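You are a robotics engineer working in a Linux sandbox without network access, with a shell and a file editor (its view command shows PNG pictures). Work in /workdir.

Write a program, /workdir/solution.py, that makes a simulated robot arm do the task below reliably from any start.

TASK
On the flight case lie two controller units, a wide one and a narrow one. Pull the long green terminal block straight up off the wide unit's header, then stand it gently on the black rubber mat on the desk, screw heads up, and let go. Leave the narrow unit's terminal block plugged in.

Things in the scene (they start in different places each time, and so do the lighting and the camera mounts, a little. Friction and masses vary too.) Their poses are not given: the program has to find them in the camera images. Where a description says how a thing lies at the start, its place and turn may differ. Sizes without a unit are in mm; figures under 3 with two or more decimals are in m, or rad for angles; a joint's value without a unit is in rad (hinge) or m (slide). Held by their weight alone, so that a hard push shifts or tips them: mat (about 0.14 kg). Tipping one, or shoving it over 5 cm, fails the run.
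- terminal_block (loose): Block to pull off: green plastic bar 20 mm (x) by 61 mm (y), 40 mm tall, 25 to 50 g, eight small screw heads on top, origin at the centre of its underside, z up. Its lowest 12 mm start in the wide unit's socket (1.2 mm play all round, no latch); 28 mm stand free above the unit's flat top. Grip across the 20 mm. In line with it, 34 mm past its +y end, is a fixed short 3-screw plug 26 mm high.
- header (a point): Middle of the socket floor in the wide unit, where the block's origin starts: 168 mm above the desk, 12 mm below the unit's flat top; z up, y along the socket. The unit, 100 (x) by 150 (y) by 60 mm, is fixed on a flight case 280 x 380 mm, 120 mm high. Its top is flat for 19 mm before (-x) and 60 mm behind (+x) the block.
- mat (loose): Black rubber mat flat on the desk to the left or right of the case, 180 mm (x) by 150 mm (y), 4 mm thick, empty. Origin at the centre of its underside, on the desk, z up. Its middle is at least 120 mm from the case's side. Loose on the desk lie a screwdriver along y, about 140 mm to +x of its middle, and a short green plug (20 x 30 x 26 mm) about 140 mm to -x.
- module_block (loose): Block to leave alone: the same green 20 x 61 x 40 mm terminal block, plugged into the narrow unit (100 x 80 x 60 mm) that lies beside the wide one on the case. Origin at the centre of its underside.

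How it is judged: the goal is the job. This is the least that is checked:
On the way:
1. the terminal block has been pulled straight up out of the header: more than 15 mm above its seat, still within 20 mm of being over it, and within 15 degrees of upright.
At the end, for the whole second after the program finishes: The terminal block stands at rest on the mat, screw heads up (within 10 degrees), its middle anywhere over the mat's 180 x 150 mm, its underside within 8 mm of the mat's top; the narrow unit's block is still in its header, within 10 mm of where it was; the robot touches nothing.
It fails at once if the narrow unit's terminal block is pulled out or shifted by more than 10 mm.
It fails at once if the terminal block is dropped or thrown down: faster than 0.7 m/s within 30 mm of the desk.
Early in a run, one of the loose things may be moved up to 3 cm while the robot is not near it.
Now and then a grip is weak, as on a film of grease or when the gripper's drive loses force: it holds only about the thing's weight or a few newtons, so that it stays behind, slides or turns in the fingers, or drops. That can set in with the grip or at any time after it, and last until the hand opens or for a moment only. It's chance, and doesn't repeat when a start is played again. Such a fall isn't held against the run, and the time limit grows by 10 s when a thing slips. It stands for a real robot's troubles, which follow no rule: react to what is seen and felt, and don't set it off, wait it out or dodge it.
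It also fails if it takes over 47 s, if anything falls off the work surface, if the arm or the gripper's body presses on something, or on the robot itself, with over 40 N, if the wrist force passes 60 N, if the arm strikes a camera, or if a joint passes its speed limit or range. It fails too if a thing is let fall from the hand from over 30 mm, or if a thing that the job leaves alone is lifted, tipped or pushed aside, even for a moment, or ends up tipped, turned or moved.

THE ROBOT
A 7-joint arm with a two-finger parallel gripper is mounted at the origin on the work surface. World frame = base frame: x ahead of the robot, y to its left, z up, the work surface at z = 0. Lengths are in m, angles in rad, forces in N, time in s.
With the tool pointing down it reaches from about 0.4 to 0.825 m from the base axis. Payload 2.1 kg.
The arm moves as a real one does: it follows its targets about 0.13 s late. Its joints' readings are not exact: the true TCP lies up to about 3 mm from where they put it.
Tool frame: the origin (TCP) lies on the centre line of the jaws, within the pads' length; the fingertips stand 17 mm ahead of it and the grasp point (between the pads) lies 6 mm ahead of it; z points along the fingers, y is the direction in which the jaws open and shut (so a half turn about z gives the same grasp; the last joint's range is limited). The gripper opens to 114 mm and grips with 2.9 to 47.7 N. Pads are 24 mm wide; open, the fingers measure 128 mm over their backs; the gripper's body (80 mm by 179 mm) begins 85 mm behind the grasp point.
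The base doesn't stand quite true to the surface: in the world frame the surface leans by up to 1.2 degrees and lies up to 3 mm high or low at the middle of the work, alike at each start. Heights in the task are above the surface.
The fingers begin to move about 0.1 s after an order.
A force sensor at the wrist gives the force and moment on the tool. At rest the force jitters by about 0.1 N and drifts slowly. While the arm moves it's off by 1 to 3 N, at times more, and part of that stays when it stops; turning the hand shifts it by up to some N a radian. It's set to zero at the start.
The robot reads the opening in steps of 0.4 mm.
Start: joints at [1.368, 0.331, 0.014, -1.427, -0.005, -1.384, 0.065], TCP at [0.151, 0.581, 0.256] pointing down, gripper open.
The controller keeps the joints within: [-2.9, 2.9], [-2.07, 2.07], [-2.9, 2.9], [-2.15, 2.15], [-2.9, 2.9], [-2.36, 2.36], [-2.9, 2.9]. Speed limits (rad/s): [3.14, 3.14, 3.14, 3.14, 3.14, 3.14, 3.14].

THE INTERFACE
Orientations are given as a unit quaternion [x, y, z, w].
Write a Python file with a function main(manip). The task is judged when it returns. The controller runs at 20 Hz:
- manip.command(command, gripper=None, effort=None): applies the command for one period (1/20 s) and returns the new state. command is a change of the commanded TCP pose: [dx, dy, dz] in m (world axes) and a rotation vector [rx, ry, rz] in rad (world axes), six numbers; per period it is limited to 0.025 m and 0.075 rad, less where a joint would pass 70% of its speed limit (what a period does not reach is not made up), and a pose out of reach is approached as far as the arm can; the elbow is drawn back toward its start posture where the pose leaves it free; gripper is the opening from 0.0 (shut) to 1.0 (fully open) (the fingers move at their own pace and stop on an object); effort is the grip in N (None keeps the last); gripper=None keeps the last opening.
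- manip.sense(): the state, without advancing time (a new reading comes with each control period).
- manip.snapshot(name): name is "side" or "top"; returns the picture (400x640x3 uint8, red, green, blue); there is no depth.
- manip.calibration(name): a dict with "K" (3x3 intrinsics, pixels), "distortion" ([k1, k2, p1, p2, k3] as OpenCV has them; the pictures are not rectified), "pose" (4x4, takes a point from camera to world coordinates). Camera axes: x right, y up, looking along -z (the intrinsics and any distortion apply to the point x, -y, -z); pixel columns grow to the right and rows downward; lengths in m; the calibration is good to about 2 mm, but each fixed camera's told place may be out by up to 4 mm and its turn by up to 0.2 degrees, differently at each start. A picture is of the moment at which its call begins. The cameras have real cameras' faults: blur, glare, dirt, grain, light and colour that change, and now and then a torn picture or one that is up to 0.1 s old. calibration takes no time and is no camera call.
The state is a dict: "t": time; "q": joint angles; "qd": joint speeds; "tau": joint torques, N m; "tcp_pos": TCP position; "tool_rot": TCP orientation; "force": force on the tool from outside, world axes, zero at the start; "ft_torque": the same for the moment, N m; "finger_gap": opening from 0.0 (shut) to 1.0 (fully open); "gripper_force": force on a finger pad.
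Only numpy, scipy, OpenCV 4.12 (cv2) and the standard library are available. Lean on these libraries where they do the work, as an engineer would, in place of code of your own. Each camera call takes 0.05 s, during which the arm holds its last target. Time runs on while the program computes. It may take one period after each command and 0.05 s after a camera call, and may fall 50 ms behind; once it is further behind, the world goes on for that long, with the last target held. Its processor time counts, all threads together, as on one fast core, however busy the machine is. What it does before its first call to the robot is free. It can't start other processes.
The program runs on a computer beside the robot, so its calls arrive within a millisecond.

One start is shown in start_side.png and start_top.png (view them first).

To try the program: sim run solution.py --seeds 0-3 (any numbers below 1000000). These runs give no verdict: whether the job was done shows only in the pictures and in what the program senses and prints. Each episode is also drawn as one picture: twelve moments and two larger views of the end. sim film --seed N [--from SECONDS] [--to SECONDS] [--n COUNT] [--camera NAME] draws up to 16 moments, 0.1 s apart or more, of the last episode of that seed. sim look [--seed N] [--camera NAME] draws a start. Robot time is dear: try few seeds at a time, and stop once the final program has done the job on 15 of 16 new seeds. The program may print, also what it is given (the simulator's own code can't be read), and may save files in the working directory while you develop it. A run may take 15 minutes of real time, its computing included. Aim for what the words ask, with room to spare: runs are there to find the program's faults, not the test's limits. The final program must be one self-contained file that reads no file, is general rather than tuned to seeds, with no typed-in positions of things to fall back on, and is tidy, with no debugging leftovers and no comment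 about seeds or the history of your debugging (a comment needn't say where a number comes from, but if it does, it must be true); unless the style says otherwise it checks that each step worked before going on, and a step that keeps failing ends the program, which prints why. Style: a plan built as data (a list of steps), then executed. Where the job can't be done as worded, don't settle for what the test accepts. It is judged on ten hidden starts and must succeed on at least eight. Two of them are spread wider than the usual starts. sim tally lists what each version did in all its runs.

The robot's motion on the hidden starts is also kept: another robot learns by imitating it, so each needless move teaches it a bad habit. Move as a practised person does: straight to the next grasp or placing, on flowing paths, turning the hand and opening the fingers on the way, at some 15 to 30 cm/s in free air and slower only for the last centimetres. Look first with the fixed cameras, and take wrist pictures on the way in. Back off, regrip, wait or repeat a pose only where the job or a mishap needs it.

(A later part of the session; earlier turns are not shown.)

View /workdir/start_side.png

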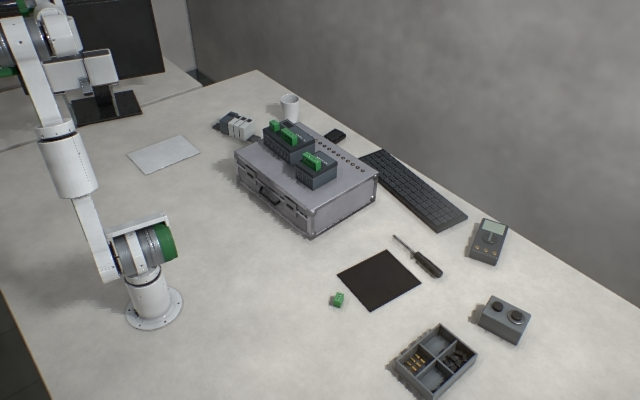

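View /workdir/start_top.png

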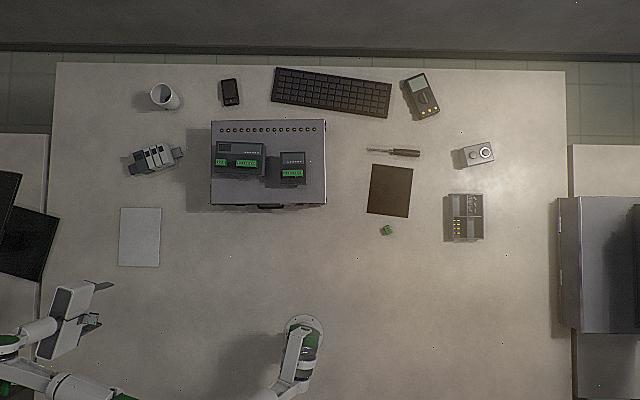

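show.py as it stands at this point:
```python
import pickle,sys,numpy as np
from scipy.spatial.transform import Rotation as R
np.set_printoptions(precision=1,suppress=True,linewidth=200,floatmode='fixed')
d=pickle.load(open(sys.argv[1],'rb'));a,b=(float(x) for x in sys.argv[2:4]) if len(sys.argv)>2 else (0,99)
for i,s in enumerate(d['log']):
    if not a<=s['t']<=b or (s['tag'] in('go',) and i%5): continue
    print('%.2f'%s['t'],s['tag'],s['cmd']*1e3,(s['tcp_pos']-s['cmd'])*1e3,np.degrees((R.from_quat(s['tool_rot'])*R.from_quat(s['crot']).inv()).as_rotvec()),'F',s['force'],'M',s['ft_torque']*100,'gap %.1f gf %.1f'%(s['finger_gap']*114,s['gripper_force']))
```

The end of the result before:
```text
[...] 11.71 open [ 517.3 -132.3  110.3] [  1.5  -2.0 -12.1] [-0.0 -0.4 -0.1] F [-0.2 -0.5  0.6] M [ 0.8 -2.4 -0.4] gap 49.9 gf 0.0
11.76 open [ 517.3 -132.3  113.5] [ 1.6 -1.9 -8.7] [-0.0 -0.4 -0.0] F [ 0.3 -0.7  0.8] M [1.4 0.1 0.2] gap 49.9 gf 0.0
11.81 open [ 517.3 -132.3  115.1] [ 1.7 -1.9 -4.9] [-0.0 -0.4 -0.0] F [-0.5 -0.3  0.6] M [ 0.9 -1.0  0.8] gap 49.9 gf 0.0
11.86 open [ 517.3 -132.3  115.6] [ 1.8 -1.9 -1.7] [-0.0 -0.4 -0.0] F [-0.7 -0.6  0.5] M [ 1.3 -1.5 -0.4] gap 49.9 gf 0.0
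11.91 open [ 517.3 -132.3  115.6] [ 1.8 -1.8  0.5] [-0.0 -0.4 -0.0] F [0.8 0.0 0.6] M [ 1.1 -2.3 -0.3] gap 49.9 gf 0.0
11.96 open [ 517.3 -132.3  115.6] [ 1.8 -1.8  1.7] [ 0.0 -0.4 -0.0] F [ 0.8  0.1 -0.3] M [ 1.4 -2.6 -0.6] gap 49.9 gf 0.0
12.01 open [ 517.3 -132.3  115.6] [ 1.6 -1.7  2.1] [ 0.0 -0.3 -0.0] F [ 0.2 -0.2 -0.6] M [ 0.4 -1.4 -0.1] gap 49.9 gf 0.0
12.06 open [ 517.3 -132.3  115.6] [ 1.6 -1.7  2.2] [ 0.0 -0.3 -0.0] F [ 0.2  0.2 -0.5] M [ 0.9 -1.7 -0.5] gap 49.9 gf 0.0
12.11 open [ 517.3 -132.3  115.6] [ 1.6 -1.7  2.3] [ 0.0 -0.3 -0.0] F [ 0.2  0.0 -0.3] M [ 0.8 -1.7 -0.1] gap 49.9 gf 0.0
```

View /workdir/pics/film_22_0.png

```bash
cd /workdir; python3 show.py data/l_513_-106.pkl 4 7.5 | cut -c1-150; python3 show.py data/l_513_-106.pkl 11.3 12.6| cut -c1-150
```

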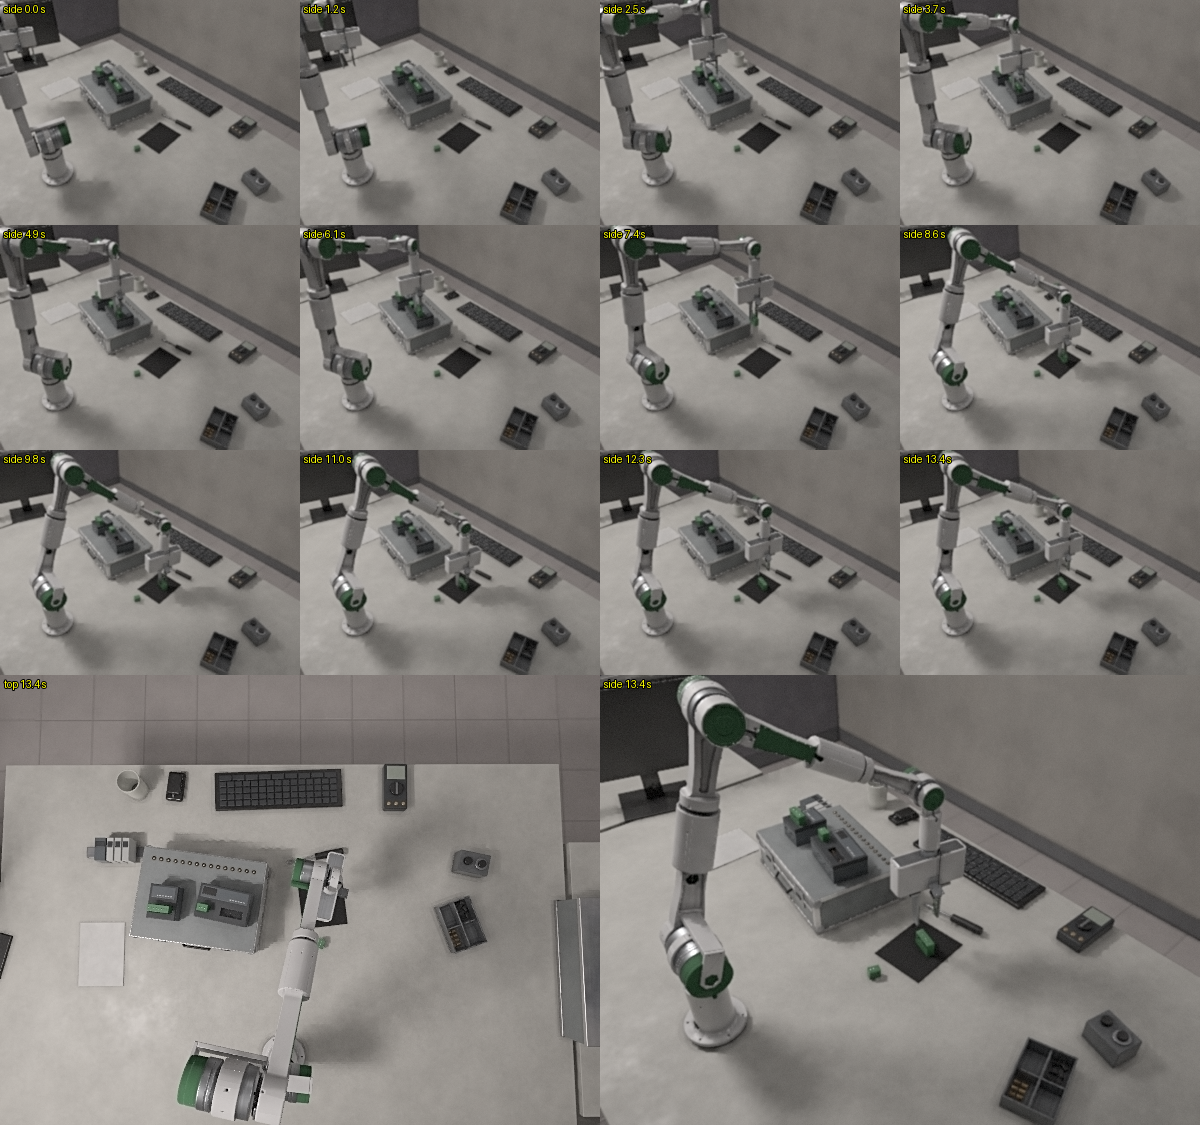

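```text
4.18 go [ 513.9 -106.8  200.6] [ 2.3 -0.7  7.5] [ 0.1 -0.3  0.1] F [0.5 0.4 0.0] M [ 0.7 -1.7 -0.5] gap 49.9 gf 0.0
4.28 settle [ 513.9 -106.8  200.3] [ 2.1 -1.1  4.2] [ 0.1 -0.3  0.1] F [ 0.7  0.9 -0.2] M [ 1.8 -0.3 -0.5] gap 49.9 gf 0.0
4.33 settle [ 513.9 -106.8  200.3] [ 2.1 -1.4  3.2] [ 0.1 -0.3  0.0] F [0.5 0.5 0.3] M [ 0.5 -1.8 -0.2] gap 49.9 gf 0.0
4.38 settle [ 513.9 -106.8  200.3] [ 2.0 -1.5  2.5] [ 0.1 -0.2  0.0] F [0.5 1.0 0.2] M [ 0.7 -1.4 -0.1] gap 49.9 gf 0.0
4.43 settle [ 513.9 -106.8  200.3] [ 2.0 -1.6  1.8] [ 0.1 -0.2  0.0] F [0.6 0.4 0.1] M [ 0.9 -1.2 -0.6] gap 49.9 gf 0.0
4.48 settle [ 513.9 -106.8  200.3] [ 2.0 -1.7  1.3] [ 0.1 -0.1 -0.0] F [ 0.6  0.5 -0.0] M [ 0.4 -2.5 -0.7] gap 49.9 gf 0.0
4.53 settle [ 513.9 -106.8  200.3] [ 2.0 -1.8  1.2] [ 0.1 -0.1 -0.0] F [ 0.7  0.5 -0.2] M [ 0.7 -1.8 -0.4] gap 49.9 gf 0.0
4.58 settle [ 513.9 -106.8  200.3] [ 2.0 -1.8  1.3] [ 0.1 -0.1 -0.0] F [0.8 0.4 0.2] M [ 0.4 -1.6 -1.0] gap 49.9 gf 0.0
4.63 settle [ 513.9 -106.8  200.3] [ 2.0 -1.9  1.6] [ 0.1 -0.2 -0.0] F [ 1.1  0.6 -0.0] M [ 0.5 -1.8 -0.9] gap 49.9 gf 0.0
4.68 close [ 513.9 -106.8  200.3] [ 2.0 -1.9  1.8] [ 0.1 -0.2 -0.0] F [ 0.8  0.5 -0.1] M [ 1.0 -1.4 -0.8] gap 49.9 gf 0.0
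4.73 close [ 513.9 -106.8  200.3] [ 2.0 -1.9  2.1] [ 0.1 -0.2 -0.0] F [0.7 0.6 0.1] M [ 1.2 -1.7  0.0] gap 49.9 gf 0.0
4.78 close [ 513.9 -106.8  200.3] [ 2.0 -1.9  2.3] [ 0.1 -0.2 -0.0] F [ 0.7  0.6 -0.1] M [ 0.9 -1.8 -0.5] gap 47.2 gf 0.0
4.83 close [ 513.9 -106.8  200.3] [ 2.0 -1.9  2.4] [ 0.1 -0.3 -0.0] F [0.7 0.7 0.2] M [ 1.6 -1.8 -1.2] gap 41.5 gf 0.0
4.88 close [ 513.9 -106.8  200.3] [ 2.0 -1.9  2.6] [ 0.1 -0.3 -0.0] F [0.7 0.5 0.1] M [ 1.7 -1.7 -0.6] gap 35.4 gf 0.0
4.93 close [ 513.9 -106.8  200.3] [ 2.0 -1.9  2.7] [ 0.1 -0.3 -0.0] F [0.6 0.6 0.1] M [ 0.9 -1.9 -1.1] gap 28.5 gf 0.0
4.98 close [ 513.9 -106.8  200.3] [ 2.0 -1.9  2.7] [ 0.1 -0.3 -0.0] F [0.5 0.2 0.2] M [ 0.6 -1.7 -0.9] gap 22.1 gf 0.0
5.03 close [ 513.9 -106.8  200.3] [ 2.0 -1.8  2.8] [ 0.1 -0.3 -0.0] F [ 0.7  0.5 -0.0] M [ 1.3 -1.7 -0.7] gap 20.2 gf 5.0
5.08 close [ 513.9 -106.8  200.3] [ 1.9 -1.8  2.8] [ 0.1 -0.3 -0.0] F [0.6 0.7 0.0] M [ 1.7 -1.4 -1.1] gap 20.2 gf 5.0
5.13 close [ 513.9 -106.8  200.3] [ 2.0 -1.8  2.8] [ 0.1 -0.3 -0.0] F [0.9 0.6 0.0] M [ 1.1 -1.8 -0.9] gap 20.2 gf 5.0
5.18 close [ 513.9 -106.8  200.3] [ 2.0 -1.8  2.8] [ 0.1 -0.3 -0.0] F [0.7 0.6 0.1] M [ 1.3 -1.3 -0.7] gap 20.2 gf 5.0
5.23 close [ 513.9 -106.8  200.3] [ 2.0 -1.8  2.8] [ 0.1 -0.3 -0.0] F [0.7 0.7 0.0] M [ 1.9 -2.1 -0.8] gap 20.2 gf 5.0
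5.28 close [ 513.9 -106.8  200.3] [ 1.9 -1.8  2.8] [ 0.1 -0.3 -0.0] F [ 0.7  0.7 -0.1] M [ 1.3 -1.5 -0.7] gap 20.2 gf 5.0
5.33 close [ 513.9 -106.8  200.3] [ 2.0 -1.8  2.8] [ 0.1 -0.3 -0.0] F [ 0.7  0.7 -0.1] M [ 1.7 -1.6 -0.7] gap 20.2 gf 5.0
5.38 close [ 513.9 -106.8  200.3] [ 1.9 -1.8  2.8] [ 0.1 -0.3 -0.0] F [0.7 0.6 0.1] M [ 1.6 -1.4 -0.6] gap 20.2 gf 5.0
5.43 close [ 513.9 -106.8  200.3] [ 2.0 -1.8  2.8] [ 0.1 -0.3 -0.0] F [ 0.8  0.6 -0.0] M [ 1.5 -1.9 -0.6] gap 20.2 gf 5.0
5.48 close [ 513.9 -106.8  200.3] [ 2.0 -1.8  2.8] [ 0.1 -0.3 -0.0] F [ 0.7  0.8 -0.1] M [ 2.2 -1.1 -0.7] gap 20.2 gf 5.0
5.53 close [ 513.9 -106.8  200.3] [ 2.0 -1.8  2.8] [ 0.1 -0.3 -0.0] F [0.8 0.6 0.1] M [ 2.2 -1.9 -0.8] gap 20.2 gf 5.0
5.58 close [ 513.9 -106.8  200.3] [ 2.0 -1.8  2.8] [ 0.1 -0.3 -0.0] F [0.6 0.7 0.0] M [ 1.6 -2.2 -0.2] gap 20.2 gf 5.0
5.63 close [ 513.9 -106.8  200.3] [ 2.0 -1.8  2.8] [ 0.1 -0.3 -0.0] F [ 0.9  0.7 -0.0] M [ 1.9 -2.0 -0.6] gap 20.2 gf 5.0
5.68 centre [ 514.0 -106.8  200.3] [ 1.9 -1.9  2.8] [ 0.1 -0.3 -0.0] F [ 0.7  0.6 -0.1] M [ 1.3 -1.4 -0.7] gap 20.2 gf 5.0
5.73 centre [ 514.0 -106.8  200.3] [ 1.8 -1.8  2.8] [ 0.1 -0.3 -0.0] F [ 0.6  0.7 -0.0] M [ 1.0 -1.1 -0.4] gap 20.2 gf 5.0
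5.78 centre [ 514.1 -106.8  200.3] [ 1.8 -1.8  2.8] [ 0.1 -0.3 -0.0] F [ 0.8  0.6 -0.2] M [ 1.2 -1.5 -0.7] gap 20.2 gf 5.0
5.83 centre [ 514.2 -106.8  200.3] [ 1.8 -1.9  2.8] [ 0.1 -0.3 -0.0] F [ 0.7  0.5 -0.0] M [ 1.4 -1.9 -0.9] gap 20.2 gf 5.0
5.88 centre [ 514.3 -106.8  200.3] [ 1.8 -1.9  2.8] [ 0.1 -0.3 -0.0] F [ 0.6  0.6 -0.2] M [ 1.4 -1.1  0.2] gap 20.2 gf 5.0
5.93 centre [ 514.3 -106.8  200.3] [ 1.8 -1.9  2.8] [ 0.1 -0.3 -0.0] F [ 0.6  0.6 -0.2] M [ 1.7 -1.5 -0.7] gap 20.2 gf 5.0
5.98 centre [ 514.4 -106.7  200.3] [ 1.8 -1.9  2.8] [ 0.1 -0.3 -0.0] F [ 0.2  0.5 -0.1] M [ 1.1 -1.7 -0.2] gap 20.2 gf 5.0
6.03 centre [ 514.4 -106.7  200.3] [ 1.8 -1.9  2.8] [ 0.1 -0.3 -0.0] F [0.4 0.4 0.1] M [ 1.3 -1.6 -0.2] gap 20.2 gf 5.0
6.08 centre [ 514.5 -106.7  200.3] [ 1.9 -1.9  2.8] [ 0.1 -0.3 -0.0] F [0.7 0.5 0.0] M [ 1.7 -1.9 -0.8] gap 20.2 gf 5.0
6.13 centre [ 514.6 -106.7  200.3] [ 1.8 -1.8  2.8] [ 0.1 -0.3 -0.0] F [ 0.7  0.7 -0.1] M [ 1.6 -1.5 -0.3] gap 20.2 gf 5.0
6.18 squeeze [ 514.6 -106.7  200.3] [ 1.9 -1.9  2.8] [ 0.1 -0.3 -0.0] F [ 0.4  0.6 -0.1] M [1.9 0.0 0.4] gap 20.2 gf 19.9
6.23 squeeze [ 514.6 -106.7  200.3] [ 1.8 -1.9  2.8] [ 0.1 -0.3 -0.0] F [ 0.5  0.7 -0.2] M [ 1.4 -0.4 -0.0] gap 20.2 gf 19.9
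6.28 squeeze [ 514.6 -106.7  200.3] [ 1.9 -1.9  2.8] [ 0.1 -0.3 -0.0] F [ 0.4  0.6 -0.3] M [ 0.3 -0.6 -0.1] gap 20.2 gf 19.9
6.33 squeeze [ 514.6 -106.7  200.3] [ 1.9 -1.9  2.8] [ 0.1 -0.3 -0.0] F [ 0.3  0.8 -0.2] M [0.8 0.1 0.2] gap 20.2 gf 19.9
6.38 squeeze [ 514.6 -106.7  200.3] [ 1.9 -1.9  2.8] [ 0.1 -0.3 -0.0] F [ 0.3  0.7 -0.2] M [ 0.3 -0.3  0.2] gap 20.2 gf 19.9
6.43 squeeze [ 514.6 -106.7  200.3] [ 1.9 -1.8  2.8] [ 0.1 -0.3 -0.0] F [ 0.5  0.8 -0.0] M [ 1.1  0.0 -0.3] gap 20.2 gf 19.9
6.48 squeeze [ 514.6 -106.7  200.3] [ 1.8 -1.8  2.8] [ 0.1 -0.3 -0.0] F [ 0.4  0.6 -0.2] M [ 0.6 -0.1 -0.6] gap 20.2 gf 19.9
6.53 squeeze [ 514.6 -106.7  200.3] [ 1.8 -1.9  2.8] [ 0.1 -0.3 -0.0] F [ 0.3  0.7 -0.2] M [ 0.8  0.2 -0.0] gap 20.2 gf 19.9
6.58 carry [ 514.6 -106.7  201.2] [ 1.9 -1.8  2.0] [ 0.1 -0.3 -0.0] F [ 0.3  0.6 -0.1] M [ 0.7 -0.5 -0.2] gap 20.2 gf 19.9
6.63 carry [ 514.6 -106.7  203.2] [ 1.8 -1.8  0.1] [ 0.1 -0.3 -0.0] F [ 0.6  0.6 -0.2] M [1.3 0.5 0.1] gap 20.2 gf 19.9
6.68 carry [ 514.6 -106.7  205.7] [ 1.8 -1.8 -1.9] [ 0.1 -0.3 -0.0] F [ 0.1  0.3 -0.3] M [ 1.7 -1.0 -0.6] gap 20.2 gf 19.9
6.73 carry [ 514.6 -106.7  208.2] [ 0.9 -1.7 -3.6] [ 0.1 -0.2 -0.0] F [ 0.5 -0.4  0.1] M [ 0.3 -2.1 -0.3] gap 20.2 gf 19.9
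6.78 carry [ 514.6 -106.7  210.7] [ 0.3 -1.5 -4.7] [ 0.2 -0.1 -0.2] F [ 0.2  1.1 -1.3] M [ 1.8 -6.0 -0.7] gap 20.2 gf 19.9
6.83 carry [ 514.6 -106.7  213.2] [ 0.3 -1.5 -4.7] [ 0.2 -0.1 -0.3] F [ 0.3  1.1 -1.9] M [ 1.4 -0.9 -0.7] gap 20.2 gf 19.9
6.88 carry [ 514.6 -106.7  215.7] [ 0.5 -1.6 -4.4] [ 0.1 -0.1 -0.2] F [ 1.1  0.6 -0.8] M [ 0.6 -1.6 -1.4] gap 20.2 gf 19.9
6.93 carry [ 514.6 -106.7  218.2] [ 0.9 -1.7 -4.1] [ 0.1 -0.2 -0.2] F [-0.4  0.8 -0.4] M [ 0.5 -2.3 -1.3] gap 20.2 gf 19.9
6.98 carry [ 514.6 -106.7  220.9] [ 1.1 -1.7 -4.0] [ 0.1 -0.2 -0.2] F [ 0.5  0.4 -0.5] M [ 1.4 -1.9 -1.3] gap 20.2 gf 19.9
7.03 carry [ 514.6 -106.7  225.0] [ 1.3 -1.8 -5.3] [ 0.1 -0.2 -0.1] F [ 0.9  0.6 -0.6] M [ 0.7 -1.6 -0.7] gap 20.2 gf 19.9
7.08 carry [ 514.6 -106.7  230.6] [ 1.4 -1.7 -7.7] [ 0.1 -0.2 -0.1] F [ 0.5  0.8 -0.3] M [ 0.6 -1.5 -0.8] gap 20.2 gf 19.9
7.13 carry [ 514.6 -106.6  237.6] [  1.4  -1.8 -10.7] [ 0.1 -0.2 -0.1] F [0.1 1.8 0.1] M [ 1.9 -1.4 -1.0] gap 20.2 gf 19.9
7.18 carry [ 514.8 -105.1  245.7] [  1.2  -3.3 -13.5] [ 0.1 -0.2 -0.1] F [-0.4  1.1 -1.7] M [ 0.3 -1.6 -0.4] gap 20.2 gf 19.9
7.23 carry [ 515.5 -101.5  253.1] [  0.7  -6.7 -14.3] [ 0.1 -0.2 -0.1] F [ 0.5 -0.3 -2.0] M [ 0.0 -1.0 -0.7] gap 20.2 gf 19.9
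7.28 carry [516.5 -95.9 259.4] [  0.1 -11.6 -13.2] [ 0.1 -0.3 -0.2] F [ 0.7 -1.4 -1.1] M [-0.6 -1.7  0.1] gap 20.2 gf 19.9
7.33 carry [517.9 -88.5 264.5] [ -0.8 -17.8 -11.0] [ 0.1 -0.3 -0.4] F [-0.0 -0.7  0.4] M [-5.9 -1.8 -0.8] gap 20.2 gf 19.9
7.38 carry [519.6 -79.1 268.6] [ -2.2 -24.0  -8.7] [ 0.0 -0.3 -0.7] F [-0.7 -0.5  0.1] M [-3.8 -0.5 -1.2] gap 20.2 gf 19.9
7.43 carry [521.7 -67.8 271.8] [ -3.3 -29.8  -6.2] [-0.0 -0.3 -0.9] F [ 0.6 -0.5  0.4] M [-7.3  0.6 -0.4] gap 20.2 gf 19.9
7.48 carry [524.1 -54.9 273.9] [ -4.2 -33.8  -3.8] [ 0.0 -0.3 -1.0] F [ 0.9 -0.5  0.8] M [-2.6 -0.8 -0.4] gap 20.2 gf 19.9
11.33 touch [590.8 308.3  44.9] [ 2.0 -1.8  4.5] [ 0.1 -0.3 -0.0] F [ 0.6  1.1 -0.1] M [ 1.3 -1.0 -0.5] gap 20.2 gf 19.9
11.38 touch [590.8 308.3  44.2] [ 2.0 -1.8  4.5] [ 0.1 -0.3 -0.0] F [0.9 0.6 0.1] M [ 2.3 -1.6 -1.1] gap 20.2 gf 19.9
11.43 touch [590.8 308.3  43.4] [ 2.0 -1.8  4.6] [ 0.1 -0.3 -0.0] F [ 0.4  0.2 -0.5] M [ 1.6 -1.3 -0.6] gap 20.2 gf 19.9
11.48 touch [590.8 308.3  42.7] [ 2.0 -1.8  4.6] [ 0.1 -0.3 -0.0] F [ 0.8  0.5 -0.3] M [ 1.3 -1.7 -1.4] gap 20.2 gf 19.9
11.53 touch [590.8 308.3  41.9] [ 2.0 -1.8  4.5] [ 0.1 -0.3 -0.0] F [ 0.8  0.0 -0.2] M [ 1.7 -1.9 -0.8] gap 20.2 gf 19.9
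11.58 touch [590.8 308.3  41.2] [ 2.0 -1.8  4.6] [ 0.1 -0.3 -0.0] F [ 0.6  0.7 -0.2] M [ 1.0 -1.8 -0.6] gap 20.2 gf 19.9
11.63 touch [590.8 308.3  40.4] [ 2.0 -1.8  4.6] [ 0.1 -0.3 -0.0] F [ 0.3  0.4 -0.2] M [ 1.1 -1.8 -0.8] gap 20.2 gf 19.9
11.68 touch [590.8 308.3  39.7] [ 2.0 -1.9  5.0] [ 0.1 -0.3  0.0] F [0.2 0.0 2.2] M [ 4.9  3.1 -0.2] gap 20.2 gf 19.9
11.73 touch [590.8 308.3  38.9] [ 1.9 -1.9  5.7] [ 0.1 -0.3 -0.0] F [0.3 0.5 4.6] M [ 7.9  4.6 -0.6] gap 20.2 gf 19.9
11.78 hold [590.8 308.3  38.9] [ 1.9 -1.9  5.7] [ 0.1 -0.3 -0.0] F [0.2 0.7 7.0] M [11.1  5.6 -0.1] gap 20.2 gf 19.9
11.83 hold [590.8 308.3  38.9] [ 1.9 -1.9  5.7] [ 0.1 -0.3 -0.0] F [0.1 0.7 7.9] M [12.0  6.1 -0.3] gap 20.2 gf 19.9
11.88 hold [590.8 308.3  38.9] [ 1.9 -1.9  5.7] [ 0.1 -0.3 -0.0] F [0.1 0.8 8.0] M [12.4  6.2 -0.6] gap 20.2 gf 19.9
11.93 hold [590.8 308.3  38.9] [ 2.0 -1.9  5.7] [ 0.1 -0.3 -0.0] F [0.2 0.7 8.1] M [11.9  6.3 -1.1] gap 20.2 gf 19.9
11.98 hold [590.8 308.3  38.9] [ 1.9 -1.9  5.7] [ 0.1 -0.3 -0.0] F [0.2 0.6 8.0] M [12.2  5.4 -0.8] gap 20.2 gf 19.9
12.03 hold [590.8 308.3  38.9] [ 1.9 -1.9  5.6] [ 0.1 -0.3 -0.0] F [0.3 0.6 8.2] M [12.8  5.5 -1.1] gap 20.2 gf 19.9
12.08 hold [590.8 308.3  38.9] [ 1.9 -1.9  5.7] [ 0.1 -0.3 -0.0] F [0.3 0.6 8.1] M [13.0  4.3 -0.5] gap 20.2 gf 19.9
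12.13 hold [590.8 308.3  38.9] [ 1.9 -1.9  5.7] [ 0.1 -0.3 -0.0] F [0.1 0.7 8.3] M [12.9  4.4 -0.9] gap 20.2 gf 19.9
12.18 open [590.8 308.3  38.9] [ 1.9 -1.9  5.6] [ 0.1 -0.3 -0.0] F [0.2 0.7 8.4] M [12.7  4.3 -0.1] gap 20.2 gf 19.9
12.23 open [590.8 308.3  38.9] [ 1.9 -1.9  5.6] [ 0.1 -0.3 -0.0] F [0.1 0.8 8.5] M [13.2  4.9 -1.3] gap 20.2 gf 19.9
12.28 open [590.8 308.3  38.9] [ 1.7 -1.9  4.2] [ 0.1 -0.3  0.2] F [ 0.6  0.5 -0.5] M [ 1.3 -0.1 -0.1] gap 22.8 gf 0.0
12.33 open [590.8 308.3  38.9] [ 1.8 -1.9  3.0] [ 0.1 -0.3  0.2] F [ 1.0  0.0 -0.1] M [ 0.7 -1.3 -0.7] gap 28.5 gf 0.0
12.38 open [590.8 308.3  38.9] [ 2.2 -1.7  2.6] [ 0.2 -0.3  0.1] F [ 1.1  0.6 -0.3] M [ 2.6 -5.0 -0.1] gap 34.6 gf 0.0
12.43 open [590.8 308.3  38.9] [ 2.0 -1.8  2.4] [ 0.1 -0.3  0.1] F [0.5 0.1 0.3] M [ 1.0 -0.1 -0.2] gap 41.5 gf 0.0
12.48 open [590.8 308.3  38.9] [ 2.0 -1.8  2.3] [ 0.1 -0.3  0.1] F [0.5 0.7 0.4] M [ 1.8 -2.5 -0.6] gap 46.8 gf 0.0
12.53 open [590.8 308.3  38.9] [ 1.9 -1.9  2.2] [ 0.1 -0.3  0.1] F [0.4 0.5 0.4] M [ 1.0 -1.2 -0.2] gap 48.7 gf 0.0
12.58 open [590.8 308.3  38.9] [ 1.9 -1.9  2.2] [ 0.1 -0.3  0.0] F [0.7 0.8 0.2] M [ 2.0 -2.0 -0.8] gap 49.5 gf 0.0
```

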